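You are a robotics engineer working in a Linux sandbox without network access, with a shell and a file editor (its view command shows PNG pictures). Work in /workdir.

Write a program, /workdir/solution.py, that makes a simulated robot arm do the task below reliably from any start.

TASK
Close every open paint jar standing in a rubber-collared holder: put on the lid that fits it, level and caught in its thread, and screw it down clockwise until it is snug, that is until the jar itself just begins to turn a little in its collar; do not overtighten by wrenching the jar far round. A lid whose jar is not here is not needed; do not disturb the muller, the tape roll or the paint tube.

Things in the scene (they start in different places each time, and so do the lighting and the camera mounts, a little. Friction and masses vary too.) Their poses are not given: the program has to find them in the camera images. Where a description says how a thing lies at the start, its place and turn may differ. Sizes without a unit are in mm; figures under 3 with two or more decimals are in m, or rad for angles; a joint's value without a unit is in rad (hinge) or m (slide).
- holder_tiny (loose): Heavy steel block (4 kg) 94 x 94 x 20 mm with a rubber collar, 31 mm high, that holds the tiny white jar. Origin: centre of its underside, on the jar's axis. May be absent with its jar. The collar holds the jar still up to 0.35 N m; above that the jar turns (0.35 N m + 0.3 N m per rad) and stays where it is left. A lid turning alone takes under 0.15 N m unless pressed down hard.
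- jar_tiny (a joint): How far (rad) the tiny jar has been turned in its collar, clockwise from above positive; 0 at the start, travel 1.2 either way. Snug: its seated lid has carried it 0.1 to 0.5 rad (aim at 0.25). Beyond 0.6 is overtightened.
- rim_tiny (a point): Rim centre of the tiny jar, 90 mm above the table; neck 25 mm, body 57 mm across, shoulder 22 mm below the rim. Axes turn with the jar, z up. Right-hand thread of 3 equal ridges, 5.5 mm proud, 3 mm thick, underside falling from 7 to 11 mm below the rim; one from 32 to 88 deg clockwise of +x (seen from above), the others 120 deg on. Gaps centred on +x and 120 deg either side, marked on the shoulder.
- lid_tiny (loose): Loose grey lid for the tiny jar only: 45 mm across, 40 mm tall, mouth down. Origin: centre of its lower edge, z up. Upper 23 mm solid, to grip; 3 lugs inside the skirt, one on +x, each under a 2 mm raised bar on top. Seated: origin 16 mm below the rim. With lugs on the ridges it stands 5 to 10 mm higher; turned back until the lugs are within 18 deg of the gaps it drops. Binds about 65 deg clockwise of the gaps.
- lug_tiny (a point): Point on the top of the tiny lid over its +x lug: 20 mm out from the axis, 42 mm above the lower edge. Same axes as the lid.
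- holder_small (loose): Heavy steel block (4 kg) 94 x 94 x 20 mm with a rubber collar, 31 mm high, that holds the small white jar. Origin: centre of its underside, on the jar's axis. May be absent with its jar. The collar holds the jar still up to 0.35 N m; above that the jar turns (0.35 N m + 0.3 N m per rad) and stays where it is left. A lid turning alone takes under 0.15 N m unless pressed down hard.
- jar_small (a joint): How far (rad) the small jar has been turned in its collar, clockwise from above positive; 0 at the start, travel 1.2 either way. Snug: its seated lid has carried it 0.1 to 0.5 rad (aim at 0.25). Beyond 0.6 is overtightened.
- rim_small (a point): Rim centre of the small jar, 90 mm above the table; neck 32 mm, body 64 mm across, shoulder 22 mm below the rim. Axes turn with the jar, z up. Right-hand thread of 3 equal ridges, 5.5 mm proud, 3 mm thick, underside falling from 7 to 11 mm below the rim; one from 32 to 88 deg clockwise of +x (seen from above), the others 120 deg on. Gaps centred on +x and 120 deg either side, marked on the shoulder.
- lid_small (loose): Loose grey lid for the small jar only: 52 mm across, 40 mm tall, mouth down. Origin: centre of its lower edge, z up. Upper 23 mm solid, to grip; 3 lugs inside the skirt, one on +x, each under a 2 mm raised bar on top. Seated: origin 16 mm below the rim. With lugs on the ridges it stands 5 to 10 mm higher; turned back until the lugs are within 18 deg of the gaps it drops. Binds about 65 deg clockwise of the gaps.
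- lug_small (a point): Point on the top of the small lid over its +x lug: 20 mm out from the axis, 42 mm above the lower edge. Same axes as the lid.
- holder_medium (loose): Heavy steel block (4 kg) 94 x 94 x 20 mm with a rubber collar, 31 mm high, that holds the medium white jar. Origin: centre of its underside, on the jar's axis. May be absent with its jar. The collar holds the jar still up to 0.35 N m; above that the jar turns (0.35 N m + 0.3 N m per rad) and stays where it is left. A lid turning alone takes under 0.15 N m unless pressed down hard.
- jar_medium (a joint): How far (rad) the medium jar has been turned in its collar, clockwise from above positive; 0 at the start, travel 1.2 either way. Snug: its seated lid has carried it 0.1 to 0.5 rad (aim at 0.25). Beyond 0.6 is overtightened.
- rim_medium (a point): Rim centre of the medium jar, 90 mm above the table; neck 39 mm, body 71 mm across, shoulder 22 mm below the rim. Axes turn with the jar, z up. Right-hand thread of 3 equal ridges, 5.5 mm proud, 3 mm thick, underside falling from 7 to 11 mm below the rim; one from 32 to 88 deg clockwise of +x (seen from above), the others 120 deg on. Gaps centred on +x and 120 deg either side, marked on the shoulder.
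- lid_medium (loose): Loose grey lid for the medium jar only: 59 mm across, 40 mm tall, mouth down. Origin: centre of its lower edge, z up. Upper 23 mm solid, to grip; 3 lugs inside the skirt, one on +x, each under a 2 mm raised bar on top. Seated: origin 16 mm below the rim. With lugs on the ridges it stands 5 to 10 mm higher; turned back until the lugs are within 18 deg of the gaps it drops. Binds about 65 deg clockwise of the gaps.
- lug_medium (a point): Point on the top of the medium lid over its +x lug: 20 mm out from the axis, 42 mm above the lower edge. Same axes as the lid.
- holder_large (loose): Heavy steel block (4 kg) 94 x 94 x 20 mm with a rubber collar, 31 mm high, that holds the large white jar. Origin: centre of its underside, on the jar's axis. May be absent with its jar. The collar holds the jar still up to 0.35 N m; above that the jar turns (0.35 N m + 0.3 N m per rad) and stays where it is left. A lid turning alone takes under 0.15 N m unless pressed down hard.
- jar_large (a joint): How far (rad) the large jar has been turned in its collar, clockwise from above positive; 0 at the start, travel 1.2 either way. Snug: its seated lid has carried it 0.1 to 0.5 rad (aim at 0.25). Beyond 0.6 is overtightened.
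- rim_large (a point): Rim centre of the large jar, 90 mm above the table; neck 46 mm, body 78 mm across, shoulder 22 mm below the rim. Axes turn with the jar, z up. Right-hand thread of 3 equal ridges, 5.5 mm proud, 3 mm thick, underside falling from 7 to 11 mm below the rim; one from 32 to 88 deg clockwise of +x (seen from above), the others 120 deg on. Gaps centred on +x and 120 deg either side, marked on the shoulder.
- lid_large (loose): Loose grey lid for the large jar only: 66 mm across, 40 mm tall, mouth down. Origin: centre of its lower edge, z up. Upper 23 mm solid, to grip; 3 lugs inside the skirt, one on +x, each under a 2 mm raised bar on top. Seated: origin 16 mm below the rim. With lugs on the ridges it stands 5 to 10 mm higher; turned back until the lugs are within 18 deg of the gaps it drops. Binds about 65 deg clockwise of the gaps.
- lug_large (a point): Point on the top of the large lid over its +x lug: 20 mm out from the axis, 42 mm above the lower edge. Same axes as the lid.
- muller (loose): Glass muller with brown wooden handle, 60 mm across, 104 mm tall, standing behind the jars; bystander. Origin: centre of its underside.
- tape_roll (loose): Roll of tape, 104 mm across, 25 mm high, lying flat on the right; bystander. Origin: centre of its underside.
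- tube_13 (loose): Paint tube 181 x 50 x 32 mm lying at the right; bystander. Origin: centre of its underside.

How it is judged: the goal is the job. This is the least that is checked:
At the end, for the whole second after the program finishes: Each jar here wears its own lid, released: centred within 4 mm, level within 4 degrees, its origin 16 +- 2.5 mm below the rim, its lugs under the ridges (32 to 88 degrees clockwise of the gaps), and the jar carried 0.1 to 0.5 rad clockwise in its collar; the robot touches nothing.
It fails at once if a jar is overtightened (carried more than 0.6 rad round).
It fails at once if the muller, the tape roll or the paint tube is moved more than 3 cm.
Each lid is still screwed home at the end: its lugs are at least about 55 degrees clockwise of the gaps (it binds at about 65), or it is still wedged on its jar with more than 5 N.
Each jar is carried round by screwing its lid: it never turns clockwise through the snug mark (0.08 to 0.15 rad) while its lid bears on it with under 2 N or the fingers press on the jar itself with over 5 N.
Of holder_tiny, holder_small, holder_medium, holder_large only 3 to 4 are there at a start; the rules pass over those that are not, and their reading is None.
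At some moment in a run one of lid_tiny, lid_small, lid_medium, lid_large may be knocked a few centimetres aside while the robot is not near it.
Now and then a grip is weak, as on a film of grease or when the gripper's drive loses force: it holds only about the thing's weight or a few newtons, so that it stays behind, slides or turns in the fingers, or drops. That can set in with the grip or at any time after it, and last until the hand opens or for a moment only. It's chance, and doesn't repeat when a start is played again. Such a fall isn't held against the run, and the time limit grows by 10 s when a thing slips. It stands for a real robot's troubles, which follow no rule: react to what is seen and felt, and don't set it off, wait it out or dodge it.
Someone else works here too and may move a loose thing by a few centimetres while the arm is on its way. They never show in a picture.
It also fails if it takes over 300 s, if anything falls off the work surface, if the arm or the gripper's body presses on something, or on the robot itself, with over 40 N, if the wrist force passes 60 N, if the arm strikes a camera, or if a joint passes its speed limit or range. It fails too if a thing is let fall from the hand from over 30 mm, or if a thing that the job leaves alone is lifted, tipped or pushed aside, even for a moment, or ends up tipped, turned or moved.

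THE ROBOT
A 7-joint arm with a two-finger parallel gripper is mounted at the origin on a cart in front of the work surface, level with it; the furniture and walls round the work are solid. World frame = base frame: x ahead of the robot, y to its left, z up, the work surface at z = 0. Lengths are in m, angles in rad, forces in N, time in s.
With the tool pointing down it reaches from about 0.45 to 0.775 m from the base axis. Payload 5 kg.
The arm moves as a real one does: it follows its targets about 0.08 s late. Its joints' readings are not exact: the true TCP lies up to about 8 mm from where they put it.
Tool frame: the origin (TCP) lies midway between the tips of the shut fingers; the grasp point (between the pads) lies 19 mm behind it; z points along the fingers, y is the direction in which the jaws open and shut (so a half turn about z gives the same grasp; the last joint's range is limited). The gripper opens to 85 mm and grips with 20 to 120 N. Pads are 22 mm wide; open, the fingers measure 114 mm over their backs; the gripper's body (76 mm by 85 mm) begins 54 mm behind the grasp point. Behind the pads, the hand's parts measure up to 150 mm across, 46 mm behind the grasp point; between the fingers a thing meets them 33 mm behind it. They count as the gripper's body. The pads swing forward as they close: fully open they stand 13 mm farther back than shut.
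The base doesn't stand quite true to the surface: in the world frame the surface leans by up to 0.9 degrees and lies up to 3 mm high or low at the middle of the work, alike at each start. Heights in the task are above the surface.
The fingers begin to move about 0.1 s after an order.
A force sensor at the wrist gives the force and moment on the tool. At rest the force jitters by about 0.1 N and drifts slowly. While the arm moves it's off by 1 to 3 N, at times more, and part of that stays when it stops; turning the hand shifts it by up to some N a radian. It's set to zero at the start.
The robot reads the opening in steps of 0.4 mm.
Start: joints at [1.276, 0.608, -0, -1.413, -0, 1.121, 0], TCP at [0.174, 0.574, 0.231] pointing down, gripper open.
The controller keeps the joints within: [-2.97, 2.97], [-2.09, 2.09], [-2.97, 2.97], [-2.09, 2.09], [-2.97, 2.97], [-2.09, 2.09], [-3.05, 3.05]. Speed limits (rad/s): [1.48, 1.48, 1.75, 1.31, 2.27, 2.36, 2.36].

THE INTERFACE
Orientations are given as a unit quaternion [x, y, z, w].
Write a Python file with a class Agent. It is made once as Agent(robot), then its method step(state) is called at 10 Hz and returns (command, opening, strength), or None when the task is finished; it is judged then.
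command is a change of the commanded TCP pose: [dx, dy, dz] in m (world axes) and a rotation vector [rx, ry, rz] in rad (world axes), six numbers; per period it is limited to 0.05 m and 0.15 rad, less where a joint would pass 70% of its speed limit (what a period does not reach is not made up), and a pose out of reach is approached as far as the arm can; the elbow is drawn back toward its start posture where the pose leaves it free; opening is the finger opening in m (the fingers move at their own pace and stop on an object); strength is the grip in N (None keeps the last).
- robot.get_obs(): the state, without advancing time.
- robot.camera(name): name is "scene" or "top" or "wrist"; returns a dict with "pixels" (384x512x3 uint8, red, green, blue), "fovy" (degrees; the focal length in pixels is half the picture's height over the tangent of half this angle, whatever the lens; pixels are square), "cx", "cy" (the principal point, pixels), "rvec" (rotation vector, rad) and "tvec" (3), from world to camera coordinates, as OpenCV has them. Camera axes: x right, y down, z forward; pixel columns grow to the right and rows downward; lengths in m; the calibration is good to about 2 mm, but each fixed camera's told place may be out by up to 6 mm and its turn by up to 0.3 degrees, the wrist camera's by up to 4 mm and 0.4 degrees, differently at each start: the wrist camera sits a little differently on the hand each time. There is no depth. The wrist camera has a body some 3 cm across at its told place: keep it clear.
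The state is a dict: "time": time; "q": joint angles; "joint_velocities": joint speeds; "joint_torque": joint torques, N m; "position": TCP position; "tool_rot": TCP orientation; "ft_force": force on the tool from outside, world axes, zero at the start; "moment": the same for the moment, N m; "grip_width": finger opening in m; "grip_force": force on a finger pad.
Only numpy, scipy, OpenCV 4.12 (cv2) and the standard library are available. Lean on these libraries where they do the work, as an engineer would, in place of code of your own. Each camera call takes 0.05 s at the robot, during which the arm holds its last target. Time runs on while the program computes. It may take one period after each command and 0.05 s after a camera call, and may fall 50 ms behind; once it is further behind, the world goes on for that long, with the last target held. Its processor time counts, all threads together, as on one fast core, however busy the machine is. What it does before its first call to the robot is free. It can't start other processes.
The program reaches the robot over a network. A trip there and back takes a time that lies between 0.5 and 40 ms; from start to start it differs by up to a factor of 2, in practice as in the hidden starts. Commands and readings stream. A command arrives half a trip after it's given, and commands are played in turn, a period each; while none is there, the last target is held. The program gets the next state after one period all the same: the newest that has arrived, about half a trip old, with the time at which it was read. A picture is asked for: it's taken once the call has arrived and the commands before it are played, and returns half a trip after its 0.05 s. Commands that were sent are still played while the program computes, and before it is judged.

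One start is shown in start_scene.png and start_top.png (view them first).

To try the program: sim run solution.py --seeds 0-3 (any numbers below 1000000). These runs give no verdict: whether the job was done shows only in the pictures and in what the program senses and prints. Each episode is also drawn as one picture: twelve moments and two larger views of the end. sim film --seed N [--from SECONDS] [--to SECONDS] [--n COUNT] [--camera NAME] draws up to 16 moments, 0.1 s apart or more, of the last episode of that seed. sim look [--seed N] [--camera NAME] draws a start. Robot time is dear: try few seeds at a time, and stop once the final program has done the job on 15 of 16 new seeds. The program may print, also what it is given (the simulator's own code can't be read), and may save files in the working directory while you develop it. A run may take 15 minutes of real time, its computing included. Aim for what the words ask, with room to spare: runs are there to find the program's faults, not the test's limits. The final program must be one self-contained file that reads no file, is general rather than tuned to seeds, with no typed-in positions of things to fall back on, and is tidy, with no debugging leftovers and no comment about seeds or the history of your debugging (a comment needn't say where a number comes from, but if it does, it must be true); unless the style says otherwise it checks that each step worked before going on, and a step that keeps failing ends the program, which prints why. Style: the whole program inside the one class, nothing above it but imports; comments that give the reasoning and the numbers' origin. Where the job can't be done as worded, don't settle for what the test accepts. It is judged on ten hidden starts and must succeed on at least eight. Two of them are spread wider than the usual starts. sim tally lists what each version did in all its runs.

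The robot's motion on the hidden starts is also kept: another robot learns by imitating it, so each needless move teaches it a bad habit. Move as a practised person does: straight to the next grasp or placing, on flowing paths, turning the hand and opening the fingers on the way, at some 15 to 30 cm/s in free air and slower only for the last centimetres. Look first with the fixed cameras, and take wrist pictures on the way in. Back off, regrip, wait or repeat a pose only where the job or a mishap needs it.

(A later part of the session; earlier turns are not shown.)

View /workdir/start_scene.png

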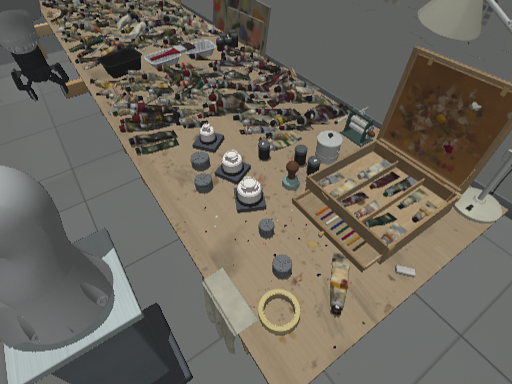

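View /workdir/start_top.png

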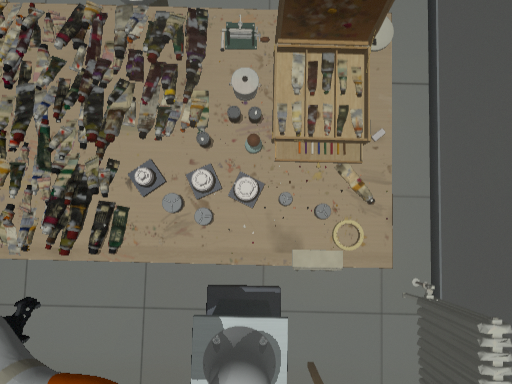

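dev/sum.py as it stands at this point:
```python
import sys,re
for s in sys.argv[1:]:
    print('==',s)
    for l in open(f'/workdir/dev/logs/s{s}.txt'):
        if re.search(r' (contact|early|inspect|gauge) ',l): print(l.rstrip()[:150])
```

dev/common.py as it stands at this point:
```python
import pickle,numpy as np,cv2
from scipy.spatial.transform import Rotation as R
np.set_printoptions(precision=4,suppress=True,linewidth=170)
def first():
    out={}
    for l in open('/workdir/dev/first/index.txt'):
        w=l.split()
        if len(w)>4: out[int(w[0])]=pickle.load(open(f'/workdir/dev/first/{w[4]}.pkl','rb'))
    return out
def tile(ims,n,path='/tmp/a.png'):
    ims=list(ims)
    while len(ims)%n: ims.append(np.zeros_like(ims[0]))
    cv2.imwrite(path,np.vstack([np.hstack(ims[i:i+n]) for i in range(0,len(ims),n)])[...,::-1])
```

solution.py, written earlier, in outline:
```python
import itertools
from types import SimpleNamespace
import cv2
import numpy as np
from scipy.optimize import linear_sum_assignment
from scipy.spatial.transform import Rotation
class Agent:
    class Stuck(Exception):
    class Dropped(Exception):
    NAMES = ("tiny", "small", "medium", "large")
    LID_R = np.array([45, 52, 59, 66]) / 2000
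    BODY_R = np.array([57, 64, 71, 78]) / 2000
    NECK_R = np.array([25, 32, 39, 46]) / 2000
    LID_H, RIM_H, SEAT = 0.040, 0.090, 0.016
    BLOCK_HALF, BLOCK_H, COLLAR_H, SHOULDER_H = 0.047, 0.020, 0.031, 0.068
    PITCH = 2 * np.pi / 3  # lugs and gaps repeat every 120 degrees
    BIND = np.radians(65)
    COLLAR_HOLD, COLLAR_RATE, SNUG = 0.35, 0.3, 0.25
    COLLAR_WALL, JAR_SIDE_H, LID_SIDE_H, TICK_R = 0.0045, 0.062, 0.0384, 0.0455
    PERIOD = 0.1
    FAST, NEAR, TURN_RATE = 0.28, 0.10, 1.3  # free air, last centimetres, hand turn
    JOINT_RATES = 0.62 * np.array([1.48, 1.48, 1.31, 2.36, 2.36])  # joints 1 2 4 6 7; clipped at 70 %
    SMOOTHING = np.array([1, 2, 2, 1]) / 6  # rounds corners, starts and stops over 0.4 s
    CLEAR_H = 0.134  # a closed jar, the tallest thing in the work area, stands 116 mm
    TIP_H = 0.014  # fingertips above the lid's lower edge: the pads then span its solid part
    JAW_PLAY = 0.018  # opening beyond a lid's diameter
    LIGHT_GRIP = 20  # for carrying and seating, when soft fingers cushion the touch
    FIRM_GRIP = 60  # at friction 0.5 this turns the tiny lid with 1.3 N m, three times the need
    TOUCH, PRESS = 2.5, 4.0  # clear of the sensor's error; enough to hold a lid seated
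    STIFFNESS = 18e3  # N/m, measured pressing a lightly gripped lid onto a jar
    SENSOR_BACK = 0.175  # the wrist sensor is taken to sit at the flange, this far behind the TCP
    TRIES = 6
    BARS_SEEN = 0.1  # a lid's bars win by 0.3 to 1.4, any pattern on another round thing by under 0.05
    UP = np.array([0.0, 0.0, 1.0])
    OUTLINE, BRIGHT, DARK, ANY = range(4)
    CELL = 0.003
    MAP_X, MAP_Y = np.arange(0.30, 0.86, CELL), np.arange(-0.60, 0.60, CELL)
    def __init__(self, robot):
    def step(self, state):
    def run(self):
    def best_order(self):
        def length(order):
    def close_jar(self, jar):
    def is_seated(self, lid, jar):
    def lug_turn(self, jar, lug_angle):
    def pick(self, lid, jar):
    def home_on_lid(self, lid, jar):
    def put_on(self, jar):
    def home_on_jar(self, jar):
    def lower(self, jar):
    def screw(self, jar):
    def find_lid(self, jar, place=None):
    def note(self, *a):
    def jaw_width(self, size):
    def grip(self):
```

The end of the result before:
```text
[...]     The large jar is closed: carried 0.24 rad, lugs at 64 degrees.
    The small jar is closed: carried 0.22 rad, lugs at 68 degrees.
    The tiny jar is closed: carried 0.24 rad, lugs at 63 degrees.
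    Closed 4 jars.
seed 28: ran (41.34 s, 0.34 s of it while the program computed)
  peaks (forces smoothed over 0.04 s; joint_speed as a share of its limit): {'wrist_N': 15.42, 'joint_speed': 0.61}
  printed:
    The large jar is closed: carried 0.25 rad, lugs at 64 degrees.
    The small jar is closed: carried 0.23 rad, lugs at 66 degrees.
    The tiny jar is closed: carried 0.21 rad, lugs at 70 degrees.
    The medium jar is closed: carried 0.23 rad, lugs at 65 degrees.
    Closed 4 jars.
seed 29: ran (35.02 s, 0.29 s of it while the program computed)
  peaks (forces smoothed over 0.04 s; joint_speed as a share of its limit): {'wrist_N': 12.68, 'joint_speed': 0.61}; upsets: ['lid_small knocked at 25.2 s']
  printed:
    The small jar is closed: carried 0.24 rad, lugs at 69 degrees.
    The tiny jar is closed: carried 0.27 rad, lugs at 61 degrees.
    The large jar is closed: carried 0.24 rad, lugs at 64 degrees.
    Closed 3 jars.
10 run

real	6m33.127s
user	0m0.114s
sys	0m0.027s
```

```bash
cd /workdir/dev; python3 sum.py 21; cat > st.py <<'E'
from common import *
import sys,re
Q={}
for s in sys.argv[1:]:
    log,pics,notes=pickle.load(open(f'logs/s{s}.pkl','rb'))
    nj=sum('inspect' in n for n in notes)
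    print(s,'pics',len(pics)-3,'inspects',nj,'early',sum(' early' in n for n in notes),'tilted',sum(' tilted' in n for n in notes),'maxcpu %.0f'%(max(l[4] for l in log[1:])*1e3),'q7 %.1f %.1f'%(min(l[0]['q'][6] for l in log),max(l[0]['q'][6] for l in log)),'q4 %.2f'%min(l[0]['q'][3] for l in log), 'weak',[round(l[0]['time'],1) for l,m in zip(log[1:],log) if l[3]==0 and m[3]==0 and m[0]['grip_force']>12>l[0]['grip_force']])
    for n in notes:
        w=n.split()
        if w[2]=='locate': Q.setdefault(w[3],[]).append((float(w[-2]),s,w[1],w[-1]))
        if w[2]=='best': Q.setdefault('best',[]).append((float(w[-4]),s,w[1]));Q.setdefault('bestbar',[]).append((float(w[-1]),s,w[1]))
        if w[2]=='bars': Q.setdefault('bars',[]).append((float(w[-1]),s,w[1]))
        if w[2]=='contact': Q.setdefault('depth',[]).append((float(w[3]),s,w[1]));Q.setdefault('-depth',[]).append((-float(w[3]),s,w[1]))
        if w[2]=='gauge': Q.setdefault('gauge',[]).append((float(w[3]),s,w[1]))
        if w[2]=='calib': Q.setdefault('calib',[]).append((float(w[-1]),s,w[1]))
for k,v in Q.items(): print(k,len(v),sorted(v)[:9 if k in('jar','lid') else 5])
E
python3 st.py 20 21 22 23 24 25 26 27 28 29
cat > truth.py <<'E'
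from common import *
import sys; sys.path.insert(0,'/workdir')
from solution import Agent
ims=[]
for s in sys.argv[1:]:
    log,pics,notes=pickle.load(open(f'logs/s{s}.pkl','rb'))
    class Rb:
        i=0
        def camera(r,n): return pics[r.i][1] if n=='wrist' else pics[n=='scene'][1]
    rb=Rb();a=Agent(rb);a.state=log[0][0];a.take_up_pose();a.survey();rb.i=2;a.calibrate_wrist()
    done={}
    for n in notes:
        w=n.split()
        if w[2]=='locate' and w[3]=='jar': last=int(w[4])
        if w[2]=='ticks': a.jars[last].ticks=np.array([float(x) for x in n.split('[')[1].strip(']').split()])
        if w[2]=='inspect': done[last]=(int(w[1][1:]),float(w[-1]))
    for k,(p0,car) in done.items():
        j=a.jars[k];best=None
        for i in range(p0,len(pics)):
            if pics[i][0]!='wrist':continue
            rb.i=i;a.state=pics[i][2];v=a.look();v.screens.append((*j.pos[:2],a.LID_R[k]+.002,.074,.114))
            f=a.fit(v,a.search(v,j,.016),.005,.004)
            if f.quality<.6:continue
            g=np.arctan2(f.rot[1,0],f.rot[0,0])+j.ticks.argmax()*np.pi/2+np.pi
            e=v.eye-f.pos;pt=f.pos+a.ring(np.array(g-.25))*a.BODY_R[k]+[0,0,.05];d=v.eye-pt
            sc=a.ring(np.array(g-.25))@d/np.linalg.norm(d)**2*a.visible(v,pt[None])[0]
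            if sc>.6 and(best is None or sc>best[0]):best=(sc,v,f,g)
        if best:
            _,v,f,g=best;th=np.linspace(-.2,.7,360);z=np.linspace(.062,.03,110)
            P=f.pos+a.ring(g-th)[None]*(a.BODY_R[k]+.0007)+z[:,None,None]*[0,0,1]
            im=a.sample(v.rgb,a.project(v,P));im=np.clip(im*110/np.median(im),0,255).astype(np.uint8)
            for t in(0,.1,.5):cv2.line(im,(int((t+.2)*400),85),(int((t+.2)*400),110),(255,0,0),1)
            cv2.line(im,(int((car+.2)*400),85),(int((car+.2)*400),110),(0,255,0),2)
            cv2.putText(im,f's{s} j{k}',(2,105),0,.45,(255,255,0),1);ims.append(cv2.copyMakeBorder(im,3,3,3,3,0))
tile(ims,4)
E
python3 truth.py 20 21 22 23 24 25 26 27 28 29
```

View /tmp/a.png

```text
== 21
8.2 p6 contact 0.0156 [-1.3745 -0.4762  7.7557] [-0.1367  0.3668 -0.01  ]
10.6 p6 gauge 0.1994 True
10.8 p7 inspect [ 0.0008 -0.0003  0.0747] [ 0.0019 -0.0008] 0.8588 64.1638 0.2247
19.1 p11 contact 0.0208 [-0.0077  0.1776  2.2913] [0.0246 0.0141 0.0266]
19.4 p12 inspect [0.0005 0.0001 0.0748] [0.0018 0.0011] 0.8884 -12.5410 0.0000
23.3 p12 gauge -0.5292 False
23.5 p13 inspect [ 0.0007 -0.0006  0.0745] [ 0.0013 -0.0005] 0.8959 63.7247 0.0000
26.2 p13 gauge 0.2236 True
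26.4 p14 inspect [ 0.0006 -0.0006  0.0742] [ 0.0013 -0.0004] 0.8842 66.0746 0.2368
41.9 p26 contact 0.0160 [-2.7554  0.1122 11.1516] [-0.0289  0.6204  0.0023]
44.5 p26 gauge 0.1935 True
44.7 p27 inspect [ 0.001  -0.      0.0742] [0.0017 0.0002] 0.8452 64.6450 0.2217
53.6 p33 contact 0.0161 [-1.4646 -0.6998  8.1575] [-0.1688  0.3595  0.0067]
56.1 p33 gauge 0.1825 True
56.3 p34 inspect [0.001  0.0001 0.0743] [0.002  0.0002] 0.8080 65.1017 0.2163
20 pics 16 inspects 3 early 0 tilted 0 maxcpu 90 q7 -1.3 1.2 q4 -1.94 weak []
21 pics 32 inspects 6 early 0 tilted 4 maxcpu 312 q7 -1.1 1.0 q4 -2.08 weak [16.1, 22.9]
22 pics 15 inspects 3 early 0 tilted 0 maxcpu 58 q7 -0.2 1.9 q4 -2.03 weak []
23 pics 16 inspects 3 early 0 tilted 0 maxcpu 52 q7 -0.3 2.0 q4 -2.00 weak []
24 pics 16 inspects 3 early 0 tilted 0 maxcpu 213 q7 -1.8 1.1 q4 -1.87 weak []
25 pics 22 inspects 4 early 0 tilted 0 maxcpu 189 q7 -2.3 2.0 q4 -1.97 weak []
26 pics 21 inspects 3 early 0 tilted 0 maxcpu 159 q7 -0.7 1.2 q4 -1.94 weak []
27 pics 23 inspects 4 early 0 tilted 2 maxcpu 151 q7 -0.9 2.0 q4 -2.06 weak []
28 pics 20 inspects 4 early 0 tilted 0 maxcpu 65 q7 -0.6 1.9 q4 -2.01 weak []
29 pics 21 inspects 3 early 0 tilted 6 maxcpu 225 q7 -0.6 1.9 q4 -1.86 weak []
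calib 10 [(0.843, '29', 'p2'), (0.853, '25', 'p2'), (0.8637, '27', 'p2'), (0.8773, '28', 'p2'), (0.8791, '20', 'p2')]
lid 99 [(0.0, '25', 'p3', '0'), (0.0, '25', 'p3', '0'), (0.0872, '24', 'p3', '84'), (0.1744, '27', 'p18', '84'), (0.576, '26', 'p17', '83'), (0.6004, '26', 'p10', '83'), (0.6104, '29', 'p17', '69'), (0.6104, '29', 'p17', '69'), (0.622, '27', 'p19', '67')]
bars 98 [(0.0089, '29', 'p10'), (0.0089, '29', 'p10'), (0.0438, '21', 'p18'), (0.0438, '21', 'p18'), (0.0785, '21', 'p15')]
best 131 [(0.0, '27', 'p20'), (0.0, '27', 'p20'), (0.0, '29', 'p11'), (0.0, '29', 'p11'), (0.0, '29', 'p4')]
bestbar 131 [(0.0, '27', 'p20'), (0.0, '27', 'p20'), (0.0, '29', 'p11'), (0.0, '29', 'p11'), (0.0, '29', 'p4')]
jar 127 [(0.0, '25', 'p5', '15'), (0.0, '25', 'p5', '15'), (0.508, '29', 'p7', '133'), (0.5505, '26', 'p5', '127'), (0.612, '26', 'p12', '141'), (0.6417, '29', 'p21', '89'), (0.6466, '20', 'p8', '128'), (0.6808, '26', 'p19', '114'), (0.6813, '29', 'p14', '136')]
depth 34 [(0.0141, '29', 'p8'), (0.0144, '23', 'p6'), (0.0151, '26', 'p22'), (0.0154, '26', 'p8'), (0.0155, '20', 'p12')]
-depth 34 [(-0.0208, '21', 'p11'), (-0.0203, '29', 'p15'), (-0.0166, '22', 'p16'), (-0.0166, '25', 'p13'), (-0.0165, '24', 'p12')]
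gauge 35 [(-0.5292, '21', 'p12'), (0.1288, '22', 'p6'), (0.1476, '20', 'p7'), (0.1719, '20', 'p12'), (0.1724, '28', 'p16')]
raised 4 [(0.199, '21', 'p17', '58'), (0.5315, '21', 'p17', '77'), (0.6482, '21', 'p18', '74'), (0.6482, '21', 'p18', '74')]
```

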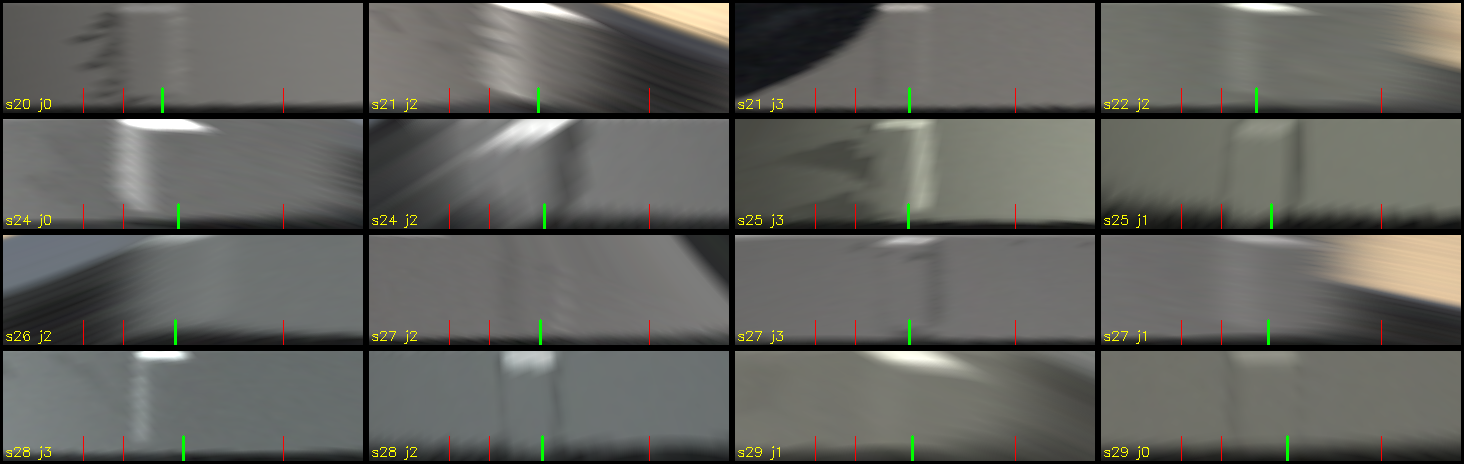

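```bash
cd /workdir/dev; f(){ echo "== $1"; grep -E " p($2) " logs/s$1.txt | grep -v ticks | cut -c1-150; }; f 21 '1[05-9]|2[0-4]|28|29|30|31'; f 25 '[3-6]'; f 26 '[3-7]|1[0-9]'; f 27 '1[89]|2[0-2]'; f 29 '[3-7]|1[0-6]'
```

```bash
cd /workdir/dev; python3 - <<'E'
from common import *
ims=[]
for s,ids in((21,[15,16,17,18]),(25,[3,5]),(26,[3,5,10,17]),(27,[18,20]),(29,[3,7,10,11])):
    log,pics,notes=pickle.load(open(f'logs/s{s}.pkl','rb'))
    ims+=[cv2.putText(pics[i][1]['pixels'].copy(),f'{s}:{i}',(5,25),0,.8,(255,0,0),2) for i in ids]
tile(ims,4)
E
```

View /tmp/a.png

```text
== 21
15.1 p10 best raised lid [ 0.5657 -0.2713  0.1337] [0.0017 0.0013] 0.8378 79 52.0000 0.9671
15.1 p10 held [0.0004 0.0003 0.0064] 47.4387 0.0000
15.1 p10 locate jar 3 0.0160 [ 0.5784 -0.3306  0.0018] [-0.0005 -0.0013] 0.9141 105
27.3 p15 locate lid 0 0.0160 [ 0.5107 -0.1371 -0.0001] [ 0.0006 -0.0001] 0.8988 49
27.3 p15 bars 96.0000 0.0785
27.3 p15 locate lid 0 0.0600 [ 0.5107 -0.1371 -0.0001] [ 0.0006 -0.0001] 0.8988 49
27.3 p15 bars 96.0000 0.0785
27.9 p16 tilted 0.2746 0.3024 [ 0.3408 -0.1366]
27.9 p16 best raised lid [0.6439 0.0551 0.0638] [-0.0001 -0.0001] 0.2746 75 92.0000 0.0002
27.9 p16 tilted 0.5083 0.5184 [-0.0634 -0.1962]
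27.9 p16 best raised lid [0.6224 0.0637 0.087 ] [ 0.0001 -0.0003] 0.5083 62 18.0000 0.2594
27.9 p16 locate jar 0 0.0160 [ 0.6388  0.0412 -0.0009] [0.0031 0.0009] 0.7442 161
28.8 p17 locate raised lid 0 0.0160 [0.6041 0.0652 0.0877] [-0.0001  0.0001] 0.1990 58
28.8 p17 locate raised lid 0 0.0600 [0.6439 0.0211 0.0886] [ 0.0003 -0.0003] 0.5315 77
28.8 p17 bars 48.0000 0.1115
28.8 p17 locate jar 0 0.0160 [ 0.6361  0.0416 -0.0012] [0.001  0.0015] 0.8746 150
29.1 p18 locate raised lid 0 0.0160 [0.6504 0.0306 0.0907] [-0.0003  0.0003] 0.6482 74
29.1 p18 bars 78.0000 0.0438
29.1 p18 locate raised lid 0 0.0600 [0.6504 0.0306 0.0907] [-0.0003  0.0003] 0.6482 74
29.1 p18 bars 78.0000 0.0438
29.7 p19 tilted 0.2094 0.1997 [-0.0795 -0.1507]
29.7 p19 best raised lid [0.6392 0.0446 0.0742] [-0.0001 -0.    ] 0.2094 83 14.0000 0.1093
29.7 p19 best raised lid [0.6529 0.0287 0.0725] [-0.      0.0001] 0.6554 81 58.0000 0.0772
29.7 p19 tilted 0.4218 0.4665 [0.0044 0.0378]
29.7 p19 best lid [ 0.7423 -0.027   0.0356] [-0.0001  0.0001] 0.4218 60 44.0000 0.0622
32.9 p21 merit [[2.6788 3.4614 2.6899 2.4393]
36.0 p22 locate lid 0 0.0160 [ 0.5106 -0.1411  0.0008] [ 0.0001 -0.0002] 0.7881 70
36.0 p22 bars 100.0000 0.8435
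36.2 p23 locate lid 0 0.0160 [ 0.5108 -0.1408  0.001 ] [ 0.0003 -0.0001] 0.8395 83
36.2 p23 bars 100.0000 0.9514
36.2 p23 locate lid 1 0.0160 [ 0.4936 -0.0603  0.0016] [0.0009 0.0005] 0.9284 72
36.2 p23 bars 36.0000 0.7651
36.5 p24 locate lid 0 0.0160 [ 0.5112 -0.1399  0.0019] [0.001  0.0017] 0.8910 81
36.5 p24 bars 102.0000 0.6938
45.5 p28 locate lid 1 0.0160 [ 0.4908 -0.0593 -0.0003] [ 0.0015 -0.    ] 0.8578 60
45.5 p28 bars 40.0000 0.5480
45.9 p29 locate lid 1 0.0160 [ 0.4916 -0.0597  0.0004] [ 0.0015 -0.0001] 0.8089 81
45.9 p29 bars 38.0000 0.7747
48.9 p30 best raised lid [0.5637 0.2657 0.1344] [0.0004 0.0021] 0.8254 81 104.0000 0.9248
48.9 p30 held [0.0001 0.0002 0.0087] 52.0771 0.0000
48.9 p30 locate jar 1 0.0160 [ 0.5712  0.3272 -0.0016] [ 0.0014 -0.0016] 0.9394 101
49.6 p31 best raised lid [0.572  0.327  0.1344] [-0.0009  0.002 ] 0.8191 81 26.0000 0.9994
49.6 p31 held [0.0001 0.0002 0.0087] 52.3774 0.0000
49.6 p31 locate jar 1 0.0160 [ 0.5709  0.3272 -0.0017] [ 0.0012 -0.0014] 0.8805 117
== 25
1.9 p3 locate lid 3 0.0160 [ 0.4207  0.3299 -0.0022] [ 0.0012 -0.    ] 0.7601 81
1.9 p3 bars 116.0000 0.9270
1.9 p3 locate lid 2 0.0160 [ 0.4509  0.2044 -0.0001] [0. 0.] 0.0000 0
1.9 p3 locate lid 2 0.0600 [ 0.4509  0.2044 -0.0001] [0. 0.] 0.0000 0
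2.3 p4 locate lid 3 0.0160 [ 0.4212  0.33   -0.0026] [0.0009 0.0006] 0.7543 78
2.3 p4 bars 116.0000 1.1414
6.3 p5 best raised lid [ 0.4699 -0.2295  0.1355] [0.0013 0.0002] 0.7232 79 22.0000 0.7708
6.3 p5 held [-0.0004  0.0003  0.0047] 52.4854 0.0000
6.3 p5 locate jar 3 0.0160 [ 0.4747 -0.2902 -0.    ] [0.     0.0001] 0.0000 15
6.3 p5 locate jar 3 0.0600 [ 0.4747 -0.2902 -0.    ] [0.     0.0001] 0.0000 15
7.1 p6 best raised lid [ 0.4768 -0.3412  0.1592] [0.0011 0.0004] 0.6681 78 26.0000 0.8282
7.1 p6 held [-0.0008  0.0004  0.0055] 52.9975 0.0000
7.1 p6 locate jar 3 0.0160 [ 0.4842 -0.2841  0.0038] [0.0022 0.0003] 0.8846 93
== 26
2.0 p3 locate lid 2 0.0160 [ 0.3966  0.2504 -0.0029] [-0.0003  0.0008] 0.7328 84
2.0 p3 bars 0.0000 0.2858
2.4 p4 locate lid 2 0.0160 [ 0.3958  0.2543 -0.0026] [0.0004 0.0002] 0.8202 80
2.4 p4 bars 6.0000 0.6422
5.3 p5 best raised lid [0.6078 0.0685 0.1367] [0.0017 0.0006] 0.7724 80 110.0000 0.9500
5.3 p5 held [0.0009 0.0003 0.0051] 67.8930 0.0000
5.3 p5 locate jar 2 0.0160 [ 0.6625  0.0269 -0.0043] [0.0007 0.0011] 0.5505 127
5.8 p6 best raised lid [0.6573 0.0273 0.1211] [0.0016 0.0007] 0.7033 80 106.0000 0.9677
5.8 p6 held [0.0007 0.0003 0.0053] 67.3273 0.0000
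5.8 p6 locate jar 2 0.0160 [ 0.6611  0.031  -0.0019] [ 0.0011 -0.0008] 0.9077 110
6.3 p7 best raised lid [0.6617 0.0293 0.1141] [0.0017 0.0004] 0.6709 80 106.0000 0.9628
6.3 p7 held [0.0008 0.0003 0.0053] 67.2171 0.0000
6.3 p7 locate jar 2 0.0160 [ 0.6606  0.0312 -0.0005] [ 0.0011 -0.0007] 0.8962 109
12.5 p10 locate lid 0 0.0160 [ 0.547  -0.0071 -0.0021] [ 0.0005 -0.0003] 0.6396 84
12.5 p10 bars 22.0000 0.1617
12.5 p10 locate lid 3 0.0160 [ 0.5313 -0.0971 -0.0009] [0.0008 0.    ] 0.6004 83
12.5 p10 bars 26.0000 0.2190
12.9 p11 locate lid 0 0.0160 [ 0.5498 -0.0077 -0.0012] [ 0.0012 -0.0009] 0.9021 81
12.9 p11 bars 32.0000 0.6828
15.3 p12 best raised lid [0.563  0.1047 0.136 ] [0.0021 0.0004] 0.7937 82 72.0000 0.7631
15.3 p12 held [0.0009 0.0002 0.0083] 68.7858 0.0000
15.3 p12 locate jar 0 0.0160 [ 0.5743  0.1746 -0.0019] [ 0.0013 -0.0001] 0.6120 141
15.8 p13 best raised lid [0.5717 0.1701 0.1221] [0.0018 0.001 ] 0.7953 82 90.0000 0.7834
15.8 p13 held [0.001  0.0002 0.0082] 69.4557 0.0000
15.8 p13 locate jar 0 0.0160 [ 0.5739  0.1714 -0.0016] [ 0.0024 -0.0024] 0.8799 125
16.1 p14 best raised lid [0.5739 0.1723 0.1134] [0.0017 0.001 ] 0.7861 81 94.0000 0.7686
16.1 p14 held [0.001  0.0002 0.0083] 71.8672 0.0000
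16.1 p14 locate jar 0 0.0160 [ 0.5737  0.1709 -0.0004] [ 0.0027 -0.0031] 0.8940 122
16.4 p15 best raised lid [0.5741 0.1711 0.1162] [0.0018 0.001 ] 0.8055 81 90.0000 0.7189
16.4 p15 held [0.0009 0.0003 0.0084] 68.4094 0.0000
16.4 p15 locate jar 0 0.0160 [ 0.5737  0.171  -0.0011] [ 0.0023 -0.003 ] 0.8953 122
19.0 p15 contact 0.0156 [-2.4248 -0.272   9.7357] [-0.1308  0.4792 -0.0043]
21.4 p15 tight 1.4275 -1.0278 0.0160 [0.4068 3.3926 0.5826] [ 0.     -0.0043  0.0261  0.0308  0.0214  0.0109  0.0136  0.0054  0.0006  0.0041  0.0159  
21.6 p15 gauge 0.2266 True
21.8 p16 best raised lid [0.574  0.1714 0.0737] [ 0.0011 -0.0013] 0.7135 82 18.0000 0.5480
21.8 p16 locate jar 0 0.0160 [ 0.574   0.1718 -0.0004] [ 0.0014 -0.0006] 0.9116 114
21.8 p16 inspect [ 0.     -0.0004  0.0741] [ 0.0011 -0.0013] 0.7135 59.4741 0.2383
23.4 p17 locate lid 1 0.0160 [ 0.4138 -0.214  -0.0042] [-0.      0.0004] 0.5760 83
23.4 p17 bars 78.0000 0.3778
23.8 p18 locate lid 1 0.0160 [ 0.4182 -0.2122  0.0021] [ 0.0011 -0.0001] 0.8342 80
23.8 p18 bars 76.0000 0.5922
26.0 p19 best raised lid [ 0.5505 -0.2372  0.1354] [0.002  0.0004] 0.8382 81 90.0000 0.9067
26.0 p19 held [0.0002 0.0001 0.0078] 86.3019 0.0000
26.0 p19 locate jar 1 0.0160 [ 0.6131 -0.2455  0.0015] [-0.0003 -0.0003] 0.6808 114
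== 27
33.1 p18 locate lid 0 0.0160 [ 0.3598 -0.312  -0.0024] [ 0.0001 -0.    ] 0.1744 84
33.1 p18 locate lid 0 0.0600 [ 0.3396 -0.3001 -0.0012] [ 0.0009 -0.0011] 0.6554 70
33.1 p18 bars 76.0000 0.5137
33.3 p19 locate lid 0 0.0160 [ 0.3419 -0.3012  0.0007] [ 0.0009 -0.0007] 0.6220 67
33.3 p19 bars 84.0000 0.0894
33.3 p19 locate lid 0 0.0600 [ 0.3419 -0.3012  0.0007] [ 0.0009 -0.0007] 0.6220 67
33.3 p19 bars 84.0000 0.0894
33.9 p20 tilted 0.0000 0.0000 [0. 0.]
33.9 p20 best raised lid [ 0.6119 -0.0195  0.074 ] [0. 0.] 0.0000 0 0.0000 0.0000
33.9 p20 tilted 0.0000 0.0000 [0. 0.]
33.9 p20 best raised lid [ 0.6119 -0.0195  0.074 ] [0. 0.] 0.0000 0 0.0000 0.0000
33.9 p20 best lid [ 0.3428 -0.303   0.0037] [ 0.0005 -0.0007] 0.7408 80 76.0000 0.9061
34.5 p21 locate lid 0 0.0160 [ 0.3432 -0.3029  0.0042] [ 0.0008 -0.0014] 0.7987 81
34.5 p21 bars 76.0000 0.9494
34.8 p22 locate lid 0 0.0160 [ 0.3433 -0.3024  0.0034] [ 0.0006 -0.0016] 0.8190 82
34.8 p22 bars 76.0000 0.9650
== 29
1.8 p3 locate lid 1 0.0160 [ 0.381   0.3051 -0.0028] [0.0002 0.0011] 0.6503 83
1.8 p3 bars 92.0000 0.0914
1.8 p3 locate lid 1 0.0600 [ 0.381   0.3051 -0.0028] [0.0002 0.0011] 0.6503 83
1.8 p3 bars 92.0000 0.0914
2.4 p4 tilted 0.0000 0.0000 [0. 0.]
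2.4 p4 best raised lid [0.61   0.2355 0.0739] [0. 0.] 0.0000 0 0.0000 0.0000
2.4 p4 tilted 0.0000 0.0000 [0. 0.]
2.4 p4 best raised lid [0.61   0.2355 0.0739] [0. 0.] 0.0000 0 0.0000 0.0000
2.4 p4 best lid [0.3801 0.3092 0.001 ] [0.0008 0.0004] 0.8863 80 82.0000 0.4993
2.6 p5 locate lid 1 0.0160 [ 0.3801  0.3093 -0.0004] [0.0014 0.0008] 0.8948 80
2.6 p5 bars 82.0000 0.5145
2.6 p5 locate lid 0 0.0160 [ 0.4566  0.2127 -0.0022] [0.0003 0.0001] 0.8331 86
2.6 p5 bars 72.0000 0.6285
3.0 p6 locate lid 1 0.0160 [ 0.38    0.3089 -0.0012] [0.0016 0.001 ] 0.9007 80
3.0 p6 bars 82.0000 0.5071
5.5 p7 best raised lid [0.5527 0.2537 0.135 ] [0.0017 0.0011] 0.8287 80 84.0000 0.7701
5.5 p7 held [-0.0005  0.0001  0.0081] 40.5471 0.0000
5.5 p7 locate jar 1 0.0160 [ 0.6159  0.2413 -0.0084] [ 0.0004 -0.0008] 0.5080 133
11.7 p10 locate lid 0 0.0160 [ 0.4525  0.214  -0.0042] [ 0.0006 -0.0003] 0.6577 63
11.7 p10 bars 88.0000 0.0089
11.7 p10 locate lid 0 0.0600 [ 0.4525  0.214  -0.0042] [ 0.0006 -0.0003] 0.6577 63
11.7 p10 bars 88.0000 0.0089
12.2 p11 tilted 0.0000 0.0000 [0. 0.]
12.2 p11 best raised lid [0.5939 0.1088 0.074 ] [0. 0.] 0.0000 0 0.0000 0.0000
12.2 p11 tilted 0.0000 0.0000 [0. 0.]
12.2 p11 best raised lid [0.5939 0.1088 0.074 ] [0. 0.] 0.0000 0 0.0000 0.0000
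12.2 p11 best lid [0.4575 0.2146 0.0002] [ 0.0009 -0.0003] 0.8866 81 78.0000 0.5065
12.5 p12 locate lid 0 0.0160 [ 0.4577  0.2146 -0.0008] [ 0.0016 -0.0002] 0.9051 81
12.5 p12 bars 72.0000 0.4810
12.9 p13 locate lid 0 0.0160 [ 0.4575  0.2144 -0.0014] [ 0.0021 -0.0005] 0.8821 81
12.9 p13 bars 78.0000 0.4477
15.1 p14 best raised lid [0.546  0.1463 0.1339] [ 0.002  -0.0006] 0.8464 81 98.0000 0.7170
15.1 p14 held [0.0001 0.0001 0.0103] 110.3338 0.0000
15.1 p14 locate jar 0 0.0160 [ 0.6005  0.1146 -0.0036] [-0.0009 -0.0011] 0.6813 136
15.6 p15 best raised lid [0.5968 0.1112 0.1203] [ 0.0019 -0.0003] 0.7952 81 94.0000 0.7093
15.6 p15 held [0.0002 0.0001 0.0102] 108.6605 0.0000
15.6 p15 locate jar 0 0.0160 [ 0.5989  0.1165 -0.002 ] [ 0.001  -0.0011] 0.8937 123
19.1 p15 contact 0.0203 [ 0.0603 -0.4482  2.5003] [-0.1079  0.0414  0.0048]
21.6 p15 tight 1.5017 -1.8578 0.0205 [-0.1492  0.6708  1.863 ] [ 0.      0.0059  0.0152  0.0044 -0.0023 -0.004  -0.0061 -0.002  -0.0079 -0.0082 -0.006
21.8 p15 gauge 0.2844 True
22.0 p16 best raised lid [0.5994 0.1171 0.0736] [-0.0001 -0.0018] 0.7672 82 12.0000 0.5243
22.0 p16 locate jar 0 0.0160 [ 0.5994  0.1164 -0.0002] [0.0018 0.0006] 0.8936 130
22.0 p16 inspect [0.0001 0.0007 0.0738] [-0.0001 -0.0018] 0.7672 61.0562 0.2672
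```

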